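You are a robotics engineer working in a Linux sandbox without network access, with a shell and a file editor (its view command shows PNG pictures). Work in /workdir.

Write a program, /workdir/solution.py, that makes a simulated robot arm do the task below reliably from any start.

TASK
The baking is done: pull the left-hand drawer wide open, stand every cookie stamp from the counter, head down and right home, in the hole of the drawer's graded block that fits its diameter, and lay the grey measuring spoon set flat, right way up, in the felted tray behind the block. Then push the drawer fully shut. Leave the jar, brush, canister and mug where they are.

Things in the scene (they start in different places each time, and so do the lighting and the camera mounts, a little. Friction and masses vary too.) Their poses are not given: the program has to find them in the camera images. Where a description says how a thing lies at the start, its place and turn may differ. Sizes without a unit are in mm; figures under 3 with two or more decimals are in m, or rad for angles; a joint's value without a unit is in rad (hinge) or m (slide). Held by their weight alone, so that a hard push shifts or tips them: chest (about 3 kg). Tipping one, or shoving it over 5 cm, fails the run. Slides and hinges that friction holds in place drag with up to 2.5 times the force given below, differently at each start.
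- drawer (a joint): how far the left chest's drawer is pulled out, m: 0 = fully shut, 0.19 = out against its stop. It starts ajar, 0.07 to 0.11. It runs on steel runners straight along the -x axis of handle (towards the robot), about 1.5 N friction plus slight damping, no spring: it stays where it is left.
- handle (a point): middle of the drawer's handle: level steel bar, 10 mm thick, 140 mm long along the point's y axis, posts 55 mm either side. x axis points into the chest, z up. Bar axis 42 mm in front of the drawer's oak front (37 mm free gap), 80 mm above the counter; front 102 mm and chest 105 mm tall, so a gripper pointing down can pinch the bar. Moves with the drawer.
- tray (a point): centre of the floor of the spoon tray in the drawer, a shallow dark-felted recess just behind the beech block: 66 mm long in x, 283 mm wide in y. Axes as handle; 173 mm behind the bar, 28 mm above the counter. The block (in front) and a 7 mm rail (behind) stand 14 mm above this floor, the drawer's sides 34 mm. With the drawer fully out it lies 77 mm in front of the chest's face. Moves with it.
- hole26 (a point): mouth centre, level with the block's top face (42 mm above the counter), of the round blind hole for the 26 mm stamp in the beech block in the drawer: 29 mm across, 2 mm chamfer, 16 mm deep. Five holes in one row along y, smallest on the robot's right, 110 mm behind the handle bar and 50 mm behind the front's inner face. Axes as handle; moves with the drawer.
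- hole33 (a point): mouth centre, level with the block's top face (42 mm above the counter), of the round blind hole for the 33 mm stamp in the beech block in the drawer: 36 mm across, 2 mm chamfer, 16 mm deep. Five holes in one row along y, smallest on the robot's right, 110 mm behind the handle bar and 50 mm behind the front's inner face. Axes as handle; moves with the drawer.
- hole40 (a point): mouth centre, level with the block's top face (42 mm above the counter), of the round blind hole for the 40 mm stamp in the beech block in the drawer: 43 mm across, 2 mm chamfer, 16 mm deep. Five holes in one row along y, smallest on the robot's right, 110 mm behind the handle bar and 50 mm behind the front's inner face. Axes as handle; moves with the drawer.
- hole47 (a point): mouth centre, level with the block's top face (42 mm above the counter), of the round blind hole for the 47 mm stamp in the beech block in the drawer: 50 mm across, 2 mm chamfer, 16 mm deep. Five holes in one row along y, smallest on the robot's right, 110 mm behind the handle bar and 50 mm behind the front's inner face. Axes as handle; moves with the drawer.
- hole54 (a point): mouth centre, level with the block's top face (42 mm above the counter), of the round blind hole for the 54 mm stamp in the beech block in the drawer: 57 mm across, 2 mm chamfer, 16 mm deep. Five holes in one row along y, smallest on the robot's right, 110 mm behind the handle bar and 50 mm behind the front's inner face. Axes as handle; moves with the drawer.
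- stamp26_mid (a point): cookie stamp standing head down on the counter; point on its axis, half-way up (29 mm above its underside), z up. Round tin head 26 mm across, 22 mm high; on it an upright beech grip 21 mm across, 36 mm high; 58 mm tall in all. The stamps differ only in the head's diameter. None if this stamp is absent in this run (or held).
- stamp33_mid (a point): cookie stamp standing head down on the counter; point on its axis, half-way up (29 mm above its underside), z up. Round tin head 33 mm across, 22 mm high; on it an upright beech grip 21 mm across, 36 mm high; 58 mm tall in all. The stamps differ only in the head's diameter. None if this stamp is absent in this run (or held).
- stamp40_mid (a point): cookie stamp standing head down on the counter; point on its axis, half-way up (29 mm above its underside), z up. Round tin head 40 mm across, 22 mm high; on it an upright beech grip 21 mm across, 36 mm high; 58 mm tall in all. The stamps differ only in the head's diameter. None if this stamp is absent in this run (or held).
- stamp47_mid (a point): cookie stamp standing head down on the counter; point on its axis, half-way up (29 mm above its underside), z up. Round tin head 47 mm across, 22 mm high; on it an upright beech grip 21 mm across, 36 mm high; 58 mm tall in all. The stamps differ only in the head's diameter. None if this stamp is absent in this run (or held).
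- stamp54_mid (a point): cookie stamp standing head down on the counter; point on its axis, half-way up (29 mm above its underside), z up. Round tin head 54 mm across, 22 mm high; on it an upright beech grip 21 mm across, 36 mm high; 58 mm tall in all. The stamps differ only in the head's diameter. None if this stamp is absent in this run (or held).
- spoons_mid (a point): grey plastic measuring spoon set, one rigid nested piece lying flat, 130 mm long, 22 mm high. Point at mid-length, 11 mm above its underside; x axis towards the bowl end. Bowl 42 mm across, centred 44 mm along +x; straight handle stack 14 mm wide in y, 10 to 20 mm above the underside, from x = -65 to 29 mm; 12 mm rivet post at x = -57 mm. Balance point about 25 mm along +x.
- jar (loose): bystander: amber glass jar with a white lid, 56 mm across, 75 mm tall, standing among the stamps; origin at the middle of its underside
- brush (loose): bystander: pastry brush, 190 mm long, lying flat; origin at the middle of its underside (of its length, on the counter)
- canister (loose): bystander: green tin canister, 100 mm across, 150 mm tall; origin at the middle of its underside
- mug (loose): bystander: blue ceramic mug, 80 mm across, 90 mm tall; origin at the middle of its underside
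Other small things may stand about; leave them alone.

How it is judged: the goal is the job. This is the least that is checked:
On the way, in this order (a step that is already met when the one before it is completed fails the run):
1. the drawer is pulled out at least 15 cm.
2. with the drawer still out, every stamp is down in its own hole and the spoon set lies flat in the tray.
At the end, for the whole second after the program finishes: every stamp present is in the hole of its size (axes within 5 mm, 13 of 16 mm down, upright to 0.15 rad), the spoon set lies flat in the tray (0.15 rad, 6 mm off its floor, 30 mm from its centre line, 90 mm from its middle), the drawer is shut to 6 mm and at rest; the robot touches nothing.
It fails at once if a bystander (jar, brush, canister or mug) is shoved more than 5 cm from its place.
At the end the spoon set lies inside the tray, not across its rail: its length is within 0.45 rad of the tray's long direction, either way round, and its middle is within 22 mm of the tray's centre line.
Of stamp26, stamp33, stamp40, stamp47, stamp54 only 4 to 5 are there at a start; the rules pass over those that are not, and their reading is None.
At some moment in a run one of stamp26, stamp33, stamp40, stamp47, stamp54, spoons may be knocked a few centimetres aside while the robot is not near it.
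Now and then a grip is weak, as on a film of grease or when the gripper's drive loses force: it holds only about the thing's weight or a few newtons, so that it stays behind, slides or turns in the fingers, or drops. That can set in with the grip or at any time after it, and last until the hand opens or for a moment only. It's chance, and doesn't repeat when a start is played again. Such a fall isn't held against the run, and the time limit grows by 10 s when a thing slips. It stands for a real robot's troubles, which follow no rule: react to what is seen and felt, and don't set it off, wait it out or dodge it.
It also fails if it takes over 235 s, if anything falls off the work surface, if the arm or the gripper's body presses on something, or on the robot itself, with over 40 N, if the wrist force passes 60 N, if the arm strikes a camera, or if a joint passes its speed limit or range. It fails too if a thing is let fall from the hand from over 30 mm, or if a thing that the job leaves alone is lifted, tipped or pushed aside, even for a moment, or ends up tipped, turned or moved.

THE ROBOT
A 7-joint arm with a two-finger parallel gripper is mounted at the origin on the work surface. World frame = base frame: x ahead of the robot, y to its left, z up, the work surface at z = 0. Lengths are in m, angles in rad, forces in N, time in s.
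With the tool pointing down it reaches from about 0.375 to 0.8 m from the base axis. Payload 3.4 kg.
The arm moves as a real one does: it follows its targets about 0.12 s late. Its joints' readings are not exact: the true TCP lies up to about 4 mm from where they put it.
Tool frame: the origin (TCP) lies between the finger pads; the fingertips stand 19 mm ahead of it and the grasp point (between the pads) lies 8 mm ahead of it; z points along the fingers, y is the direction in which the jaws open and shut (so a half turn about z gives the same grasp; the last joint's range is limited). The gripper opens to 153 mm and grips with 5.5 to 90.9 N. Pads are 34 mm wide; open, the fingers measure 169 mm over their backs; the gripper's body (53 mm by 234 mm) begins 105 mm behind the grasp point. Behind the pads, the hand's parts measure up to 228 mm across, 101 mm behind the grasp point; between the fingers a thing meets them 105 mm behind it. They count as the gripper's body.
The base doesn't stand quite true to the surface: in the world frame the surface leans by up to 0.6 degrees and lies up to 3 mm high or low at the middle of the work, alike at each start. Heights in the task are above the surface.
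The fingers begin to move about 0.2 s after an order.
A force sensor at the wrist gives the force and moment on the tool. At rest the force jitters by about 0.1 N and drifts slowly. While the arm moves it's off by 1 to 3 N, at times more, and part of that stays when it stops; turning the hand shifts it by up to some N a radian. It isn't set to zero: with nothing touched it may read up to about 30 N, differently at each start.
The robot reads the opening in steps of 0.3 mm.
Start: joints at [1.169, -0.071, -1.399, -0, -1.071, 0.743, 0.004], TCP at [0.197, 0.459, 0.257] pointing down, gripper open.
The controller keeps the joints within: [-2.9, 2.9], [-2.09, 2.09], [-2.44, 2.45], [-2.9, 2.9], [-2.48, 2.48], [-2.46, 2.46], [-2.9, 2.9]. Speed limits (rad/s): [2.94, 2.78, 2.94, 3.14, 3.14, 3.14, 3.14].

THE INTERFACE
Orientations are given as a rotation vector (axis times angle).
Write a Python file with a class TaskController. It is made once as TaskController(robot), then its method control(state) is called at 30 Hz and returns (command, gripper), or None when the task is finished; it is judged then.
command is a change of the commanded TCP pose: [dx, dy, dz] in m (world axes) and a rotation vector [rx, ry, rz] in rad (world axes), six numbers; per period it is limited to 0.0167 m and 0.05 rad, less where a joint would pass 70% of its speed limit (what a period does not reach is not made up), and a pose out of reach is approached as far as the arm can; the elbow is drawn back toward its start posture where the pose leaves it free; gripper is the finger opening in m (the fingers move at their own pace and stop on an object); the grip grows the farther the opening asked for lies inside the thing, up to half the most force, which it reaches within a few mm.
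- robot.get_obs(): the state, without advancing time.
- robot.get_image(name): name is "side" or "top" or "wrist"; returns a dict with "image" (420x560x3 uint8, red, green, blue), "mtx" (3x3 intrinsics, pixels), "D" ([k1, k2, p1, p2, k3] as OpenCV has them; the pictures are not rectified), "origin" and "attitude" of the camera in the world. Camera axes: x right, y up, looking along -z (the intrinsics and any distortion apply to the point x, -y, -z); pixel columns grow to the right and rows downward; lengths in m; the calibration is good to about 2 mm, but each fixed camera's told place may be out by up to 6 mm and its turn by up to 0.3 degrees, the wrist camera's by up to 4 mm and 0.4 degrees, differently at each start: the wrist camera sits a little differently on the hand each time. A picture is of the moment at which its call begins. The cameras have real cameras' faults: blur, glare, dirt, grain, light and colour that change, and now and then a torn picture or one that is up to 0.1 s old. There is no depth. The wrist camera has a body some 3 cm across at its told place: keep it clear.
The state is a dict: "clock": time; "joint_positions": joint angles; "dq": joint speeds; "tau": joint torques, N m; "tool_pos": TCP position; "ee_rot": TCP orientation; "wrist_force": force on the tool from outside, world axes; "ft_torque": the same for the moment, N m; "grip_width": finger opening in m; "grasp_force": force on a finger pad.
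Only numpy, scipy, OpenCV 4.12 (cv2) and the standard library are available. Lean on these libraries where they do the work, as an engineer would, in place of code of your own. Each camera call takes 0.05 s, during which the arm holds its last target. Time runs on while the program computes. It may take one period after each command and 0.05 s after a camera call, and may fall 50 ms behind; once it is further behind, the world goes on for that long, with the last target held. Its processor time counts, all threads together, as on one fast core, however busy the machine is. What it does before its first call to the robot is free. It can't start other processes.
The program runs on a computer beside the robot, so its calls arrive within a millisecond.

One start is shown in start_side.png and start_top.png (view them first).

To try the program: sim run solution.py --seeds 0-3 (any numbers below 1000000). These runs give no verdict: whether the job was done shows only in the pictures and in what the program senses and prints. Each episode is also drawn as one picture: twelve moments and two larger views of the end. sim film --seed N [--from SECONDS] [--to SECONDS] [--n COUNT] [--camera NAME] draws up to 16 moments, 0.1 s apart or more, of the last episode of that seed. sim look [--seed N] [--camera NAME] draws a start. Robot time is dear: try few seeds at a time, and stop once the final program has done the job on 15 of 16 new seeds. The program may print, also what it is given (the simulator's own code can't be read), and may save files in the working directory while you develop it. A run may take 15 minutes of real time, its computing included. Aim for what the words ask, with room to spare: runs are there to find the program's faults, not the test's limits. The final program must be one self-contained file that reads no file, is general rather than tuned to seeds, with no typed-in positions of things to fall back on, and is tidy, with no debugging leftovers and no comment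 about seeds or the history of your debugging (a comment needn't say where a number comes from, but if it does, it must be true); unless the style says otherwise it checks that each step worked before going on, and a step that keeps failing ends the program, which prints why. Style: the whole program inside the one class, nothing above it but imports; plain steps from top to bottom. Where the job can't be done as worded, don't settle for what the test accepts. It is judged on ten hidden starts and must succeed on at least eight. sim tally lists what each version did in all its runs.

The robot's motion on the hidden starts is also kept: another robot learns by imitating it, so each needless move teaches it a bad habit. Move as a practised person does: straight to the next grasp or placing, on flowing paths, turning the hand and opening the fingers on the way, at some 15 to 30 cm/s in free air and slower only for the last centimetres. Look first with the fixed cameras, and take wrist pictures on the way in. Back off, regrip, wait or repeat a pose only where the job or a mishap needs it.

View /workdir/start_side.png

View /workdir/start_top.png

```bash
cd /workdir; ls -la; sim --help; sim run --help; sim look --help; sim film --help; nproc; python3 -c "import cv2,scipy,numpy;print(cv2.__version__,scipy.__version__,numpy.__version__)"; pip list 2>/dev/null
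```

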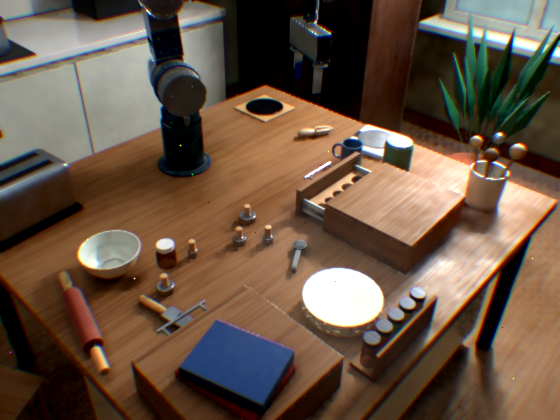

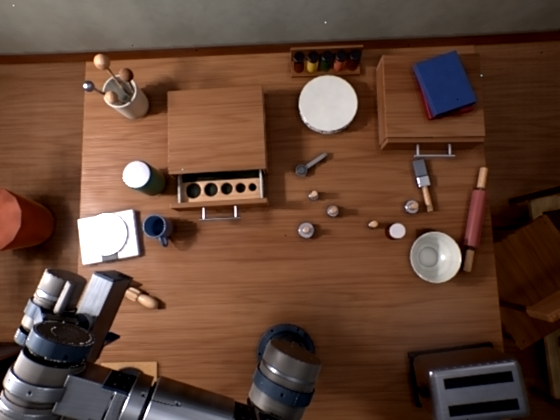

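```text
total 600
drwxr-xr-x  3 agent agent   4096 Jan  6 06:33 .
drwxr-xr-x 23 root  root    4096 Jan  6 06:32 ..
drwxr-xr-x  2 agent agent   4096 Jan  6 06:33 pics
-rw-r--r--  1 agent agent 307785 Jan  1  1970 start_side.png
-rw-r--r--  1 agent agent 289729 Jan  1  1970 start_top.png
usage: sim [-h] {run,look,film,tally} ...

positional arguments:
  {run,look,film,tally}

options:
  -h, --help            show this help message and exit
usage: sim run [-h] [--seeds SEEDS] [--film] program

positional arguments:
  program

options:
  -h, --help     show this help message and exit
  --seeds SEEDS
  --film
usage: sim look [-h] [--seed SEED] [--camera CAMERA]

options:
  -h, --help       show this help message and exit
  --seed SEED
  --camera CAMERA
usage: sim film [-h] [--seed SEED] [--from START] [--to STOP] [--n N]
                [--camera CAMERA]

options:
  -h, --help       show this help message and exit
  --seed SEED
  --from START
  --to STOP
  --n N
  --camera CAMERA
4
4.12.0 1.16.1 2.3.5
```

```bash
cd /workdir; for s in 0 1 2 3 4 5; do sim look --seed $s --camera top; done; sim look --seed 0 --camera wrist; sim look --seed 0; ls pics; sim tally
```

```text
picture: /workdir/pics/look_1.png
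picture: /workdir/pics/look_2.png
picture: /workdir/pics/look_3.png
picture: /workdir/pics/look_4.png
picture: /workdir/pics/look_5.png
picture: /workdir/pics/look_6.png
picture: /workdir/pics/look_7.png
picture: /workdir/pics/look_8.png
look_1.png
look_2.png
look_3.png
look_4.png
look_5.png
look_6.png
look_7.png
look_8.png
no runs yet
```

```bash
cd /workdir; python3 -c "
import cv2,numpy as np
I=[cv2.imread(f'pics/look_{i}.png') for i in range(1,9)]
print([i.shape for i in I])
cv2.imwrite('m.png',np.vstack([np.hstack(I[0:3]),np.hstack(I[3:6])]))
"
```

View /workdir/m.png

View /workdir/pics/look_7.png

```text
[(420, 560, 3), (420, 560, 3), (420, 560, 3), (420, 560, 3), (420, 560, 3), (420, 560, 3), (420, 560, 3), (420, 560, 3)]
```

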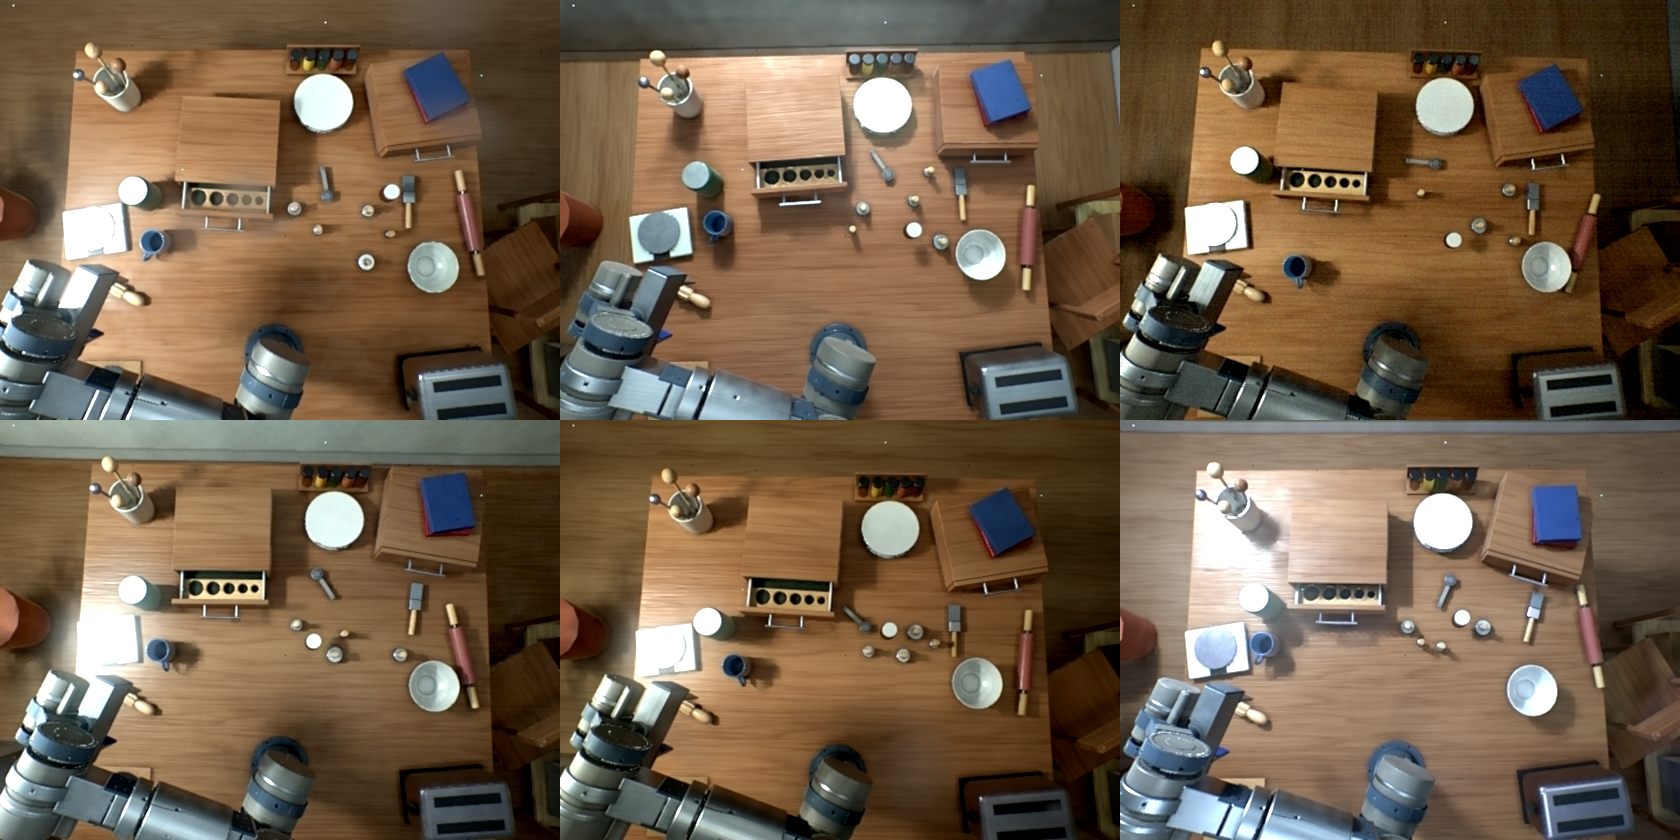

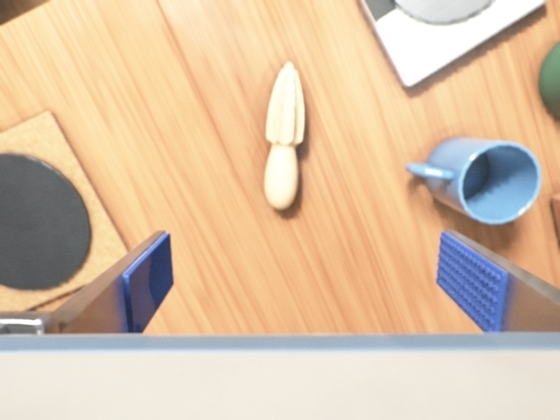

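```bash
cd /workdir; mkdir -p d; cat > probe0.py <<'E'
import numpy as np, pickle, os, time
class TaskController:
    def __init__(s, robot):
        s.r=robot
    def control(s, st):
        out={'st':st}
        for n in ('top','side','wrist'):
            out[n]=[s.r.get_image(n) for _ in range(3 if n!='wrist' else 1)]
        k=0
        while os.path.exists(f'/workdir/d/s{k}.pkl'): k+=1
        pickle.dump(out,open(f'/workdir/d/s{k}.pkl','wb'))
        print(k)
        if k==0:
            print(st)
            for n in out:
                if n!='st': print(n,{a:b for a,b in out[n][0].items() if a!='image'})
        return None
E
time sim run probe0.py --seeds 0; ls d
```

```text
seed 0: ran (1.65 s)
  peaks (forces smoothed over 0.04 s; joint_speed as a share of its limit): {'wrist_N': 0.04, 'joint_speed': 0.0}
  printed:
    0
    {'clock': 0.0, 'joint_positions': array([ 1.16869772e+00, -7.04810697e-02, -1.39860748e+00,  8.21745320e-05,
           -1.07124131e+00,  7.42770547e-01,  3.70930176e-03]), 'dq': array([-0.00382018, -0.0013298 , -0.00279315, -0.00015159,  0.00160101,
            0.0056497 ,  0.00069186]), 'tau': array([-2.01258880e-01, -3.72868385e+01,  4.32682595e+01, -1.40009106e+00,
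            3.25434247e+00,  3.56646975e-02,  1.26615886e-02]), 'tool_pos': array([0.19730811, 0.45930605, 0.25730118]), 'ee_rot': array([ 1.72796857e+00, -2.62308903e+00,  3.69691368e-04]), 'wrist_force': array([  5.53808852,  10.53328585, -17.63617753]), 'ft_torque': array([ 0.46583796, -0.06249193,  0.10753507]), 'grasp_force': 0.0, 'grip_width': 0.152946}
    top {'mtx': array([[373.26333333,   0.        , 279.5       ],
           [  0.        , 373.26333333, 209.5       ],
           [  0.        ,   0.        ,   1.        ]]), 'D': array([-0.05,  0.06,  0.  ,  0.  ,  0.  ]), 'origin': array([ 0.3375569 , -0.02459546,  1.32141138]), 'attitude': array([ 0.09881365, -0.09355368, -1.5762152 ])}
    side {'mtx': array([[530.705     ,   0.        , 275.79      ],
           [  0.        , 530.08666667, 196.67833333],
           [  0.        ,   0.        ,   1.        ]]), 'D': array([0., 0., 0., 0., 0.]), 'origin': array([ 1.42809138, -1.04671438,  1.01787459]), 'attitude': array([0.93484726, 0.35525389, 0.69145211])}
    wrist {'mtx': array([[378.35 ,   0.   , 280.375],
           [  0.   , 378.175, 209.85 ],
           [  0.   ,   0.   ,   1.   ]]), 'D': array([-0.028 ,  0.0185,  0.    ,  0.    ,  0.    ]), 'origin': array([0.21329799, 0.53296021, 0.44567348]), 'attitude': array([-0.22824925,  0.04690614, -0.40524644])}
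1 run
s0.pkl

real	0m7.089s
user	0m0.035s
sys	0m0.008s
```

```bash
cd /workdir; sim run probe0.py --seeds 1-11 | grep -c ran; cat > u.py <<'E'
import numpy as np,pickle,cv2
from scipy.spatial.transform import Rotation as R
def L(n): return pickle.load(open(f'/workdir/d/{n}.pkl','rb'))
def proj(c,P):
    P=np.asarray(P,float); sh=P.shape[:-1]
    q=(P.reshape(-1,3)-c['origin'])@R.from_rotvec(c['attitude']).as_matrix()*[1,-1,-1]
    x=q[:,:2]/q[:,2:]; r2=(x**2).sum(1,keepdims=True);D=c['D']
    x=x*(1+D[0]*r2+D[1]*r2**2)
    K=c['mtx']; return (x*[K[0,0],K[1,1]]+K[:2,2]).reshape(*sh,2)
def back(c,uv,z):
    n=cv2.undistortPoints(np.array(uv,float).reshape(-1,1,2),c['mtx'],c['D']).reshape(-1,2)
    d=np.c_[n[:,0],-n[:,1],-np.ones(len(n))]@R.from_rotvec(c['attitude']).as_matrix().T
    return c['origin']+d*((z-c['origin'][2])/d[:,2])[:,None]
def ortho(c,z,x0,x1,y0,y1,res):
    xs=np.arange(x1,x0,-res);ys=np.arange(y1,y0,-res)
    X,Y=np.meshgrid(xs,ys,indexing='ij')
    uv=proj(c,np.stack([X,Y,np.full_like(X,z)],-1)).astype(np.float32)
    return cv2.remap(c['image'],uv[...,0],uv[...,1],cv2.INTER_CUBIC)
def save(n,im): cv2.imwrite(n,im[...,::-1] if im.ndim==3 else im)
E
python3 -c "
from u import *
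for k in range(4):
    d=L(f's{k}');st=d['st'];c=d['wrist'][0]
    Rt=R.from_rotvec(st['ee_rot'])
    print(Rt.inv().apply(c['origin']-st['tool_pos']),(Rt.inv()*R.from_rotvec(c['attitude'])).as_matrix().round(3).tolist(),d['top'][0]['origin'],d['side'][0]['origin'])
print(Rt.as_matrix())
I=[ortho(L(f's{k}')['top'][0],0.03,0.3,0.85,-0.55,0.45,0.0015) for k in range(12)]
save('m.png',np.vstack([np.hstack(I[i:i+3]) for i in range(0,12,3)]))
"
```

View /workdir/m.png

```text
11
[-0.07388187  0.01439775 -0.18841154] [[0.001, -0.973, -0.229], [-1.0, -0.001, -0.0], [-0.0, 0.229, -0.973]] [ 0.3375569  -0.02459546  1.32141138] [ 1.42809138 -1.04671438  1.01787459]
[-0.07388622  0.01439172 -0.18842483] [[0.001, -0.973, -0.229], [-1.0, -0.001, -0.0], [-0.0, 0.229, -0.973]] [ 0.32120792 -0.027258    1.34591328] [ 1.44341049 -1.05968466  1.04670315]
[-0.07388005  0.0143917  -0.18842303] [[0.001, -0.973, -0.229], [-1.0, -0.001, -0.0], [-0.0, 0.229, -0.973]] [ 0.3446226  -0.01401327  1.34871915] [ 1.40764113 -1.02286437  1.01878335]
[-0.0738797   0.0143856  -0.18843327] [[0.001, -0.973, -0.229], [-1.0, -0.001, -0.0], [-0.0, 0.229, -0.973]] [0.33158942 0.00278951 1.34795332] [ 1.42408101 -1.02864992  1.05416453]
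[[-3.94722785e-01 -9.18800214e-01 -3.00471664e-04]
 [-9.18800079e-01  3.94722892e-01 -5.04165382e-04]
 [ 5.81830305e-04  7.70678249e-05 -9.99999828e-01]]
```

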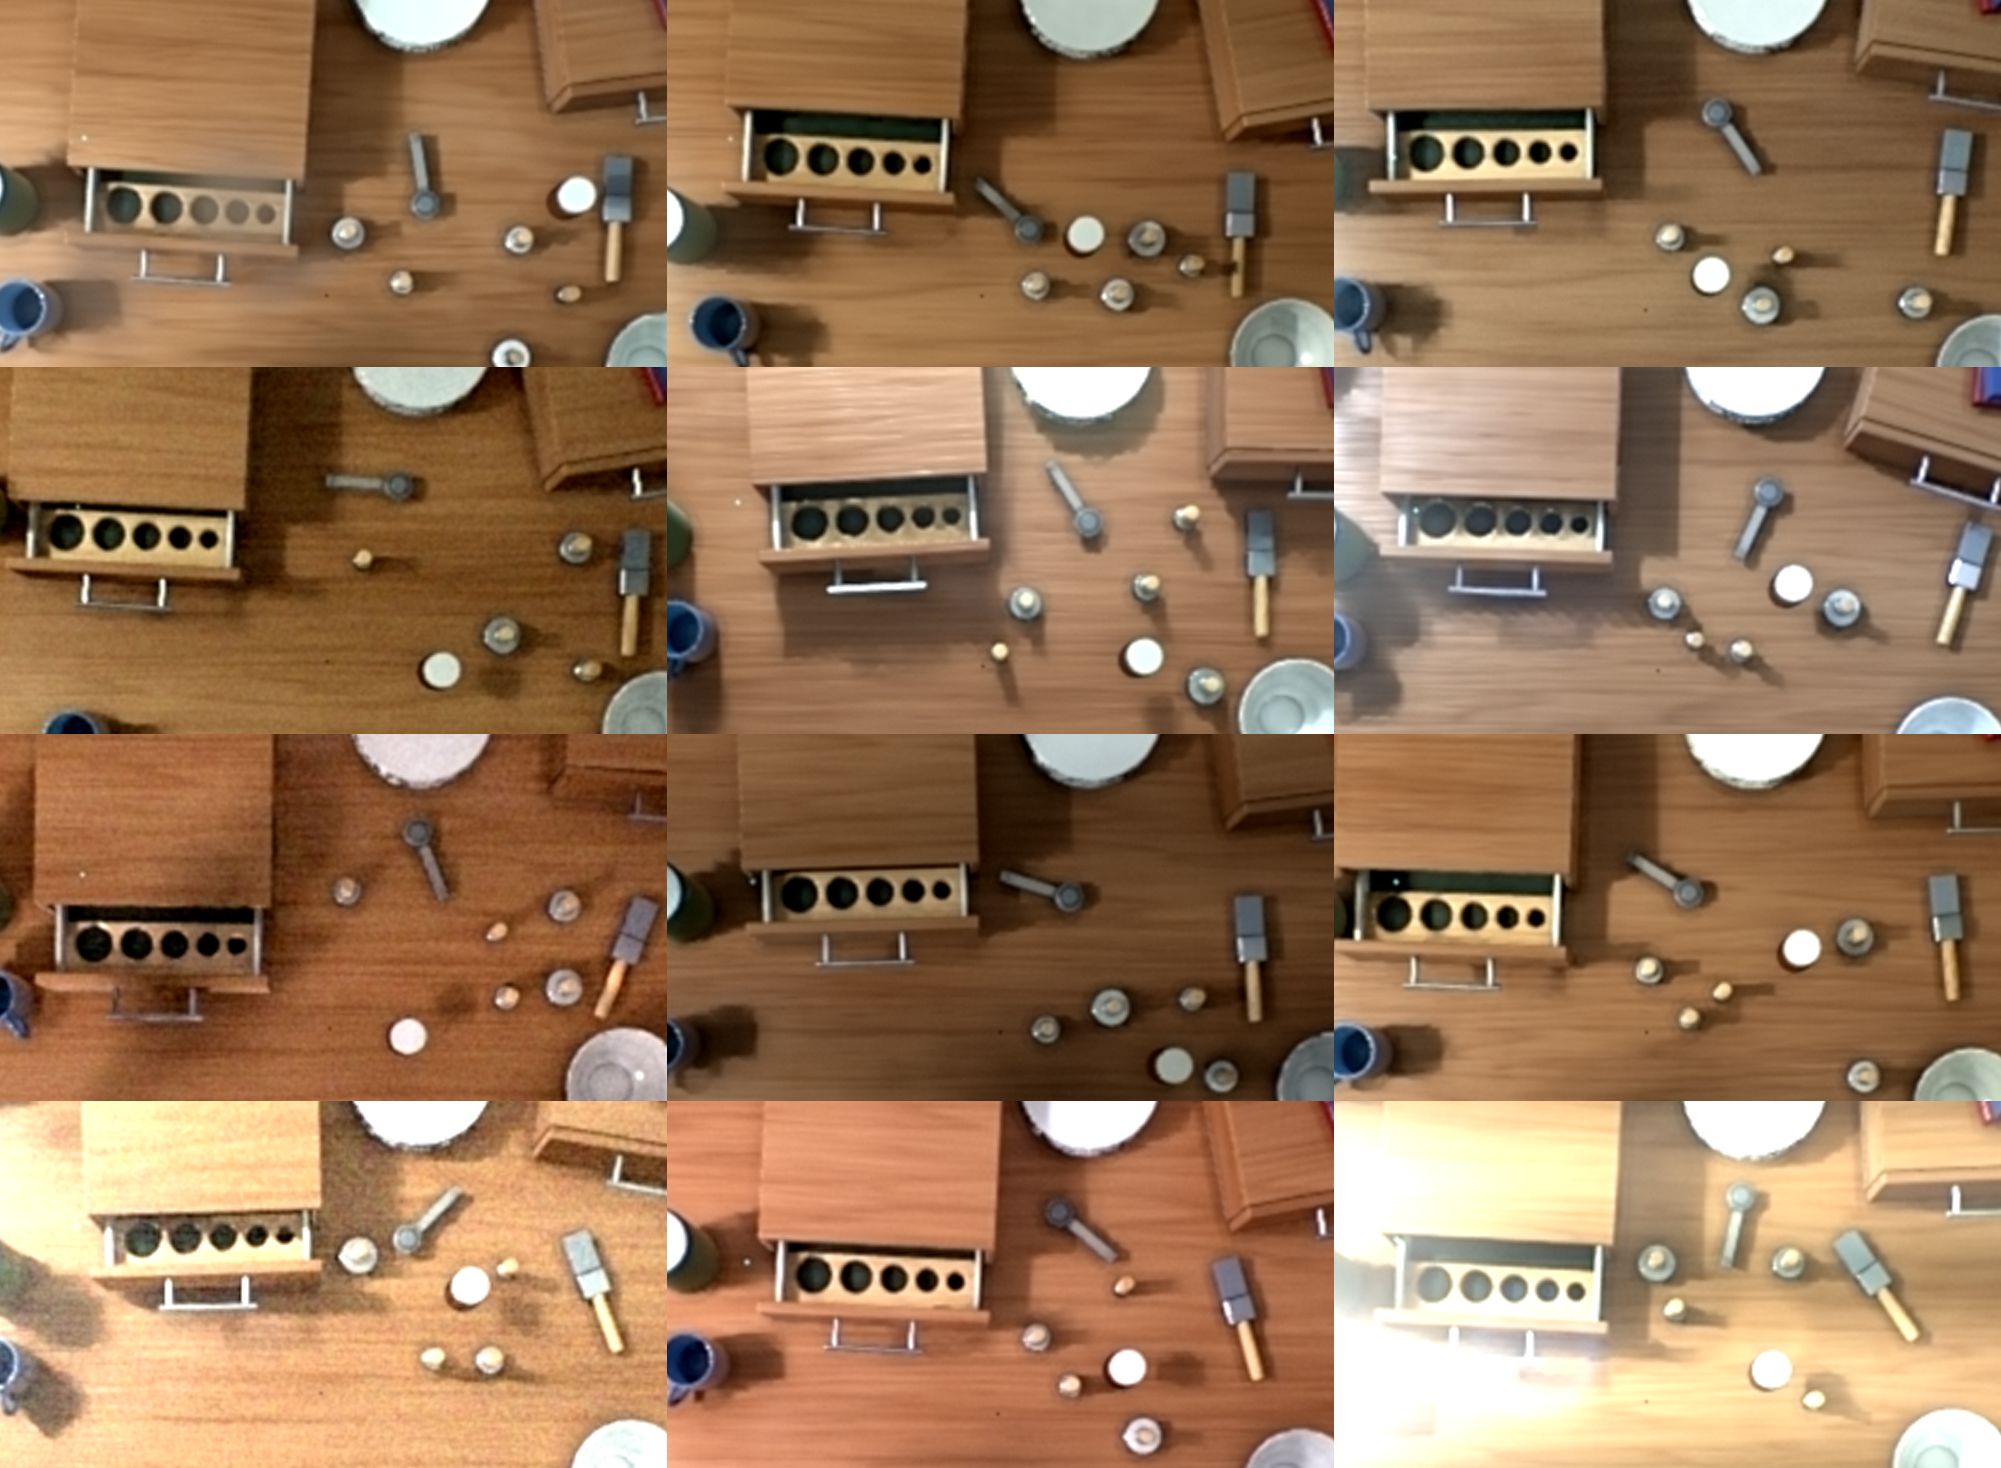

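```bash
cd /workdir; python3 -c "
from u import *
I=[]
for k in (0,3,6,9,11):
    d=L(f's{k}')
    a=d['top'][0]['image'][140:290,270:470];b=d['side'][0]['image'][170:320,130:330]
    I.append(np.vstack([cv2.resize(x,None,fx=3,fy=3,interpolation=cv2.INTER_CUBIC) for x in (a,b)]))
save('m.png',np.hstack(I[:3]));save('m2.png',np.hstack(I[3:]))
"
```

View /workdir/m.png

View /workdir/m2.png

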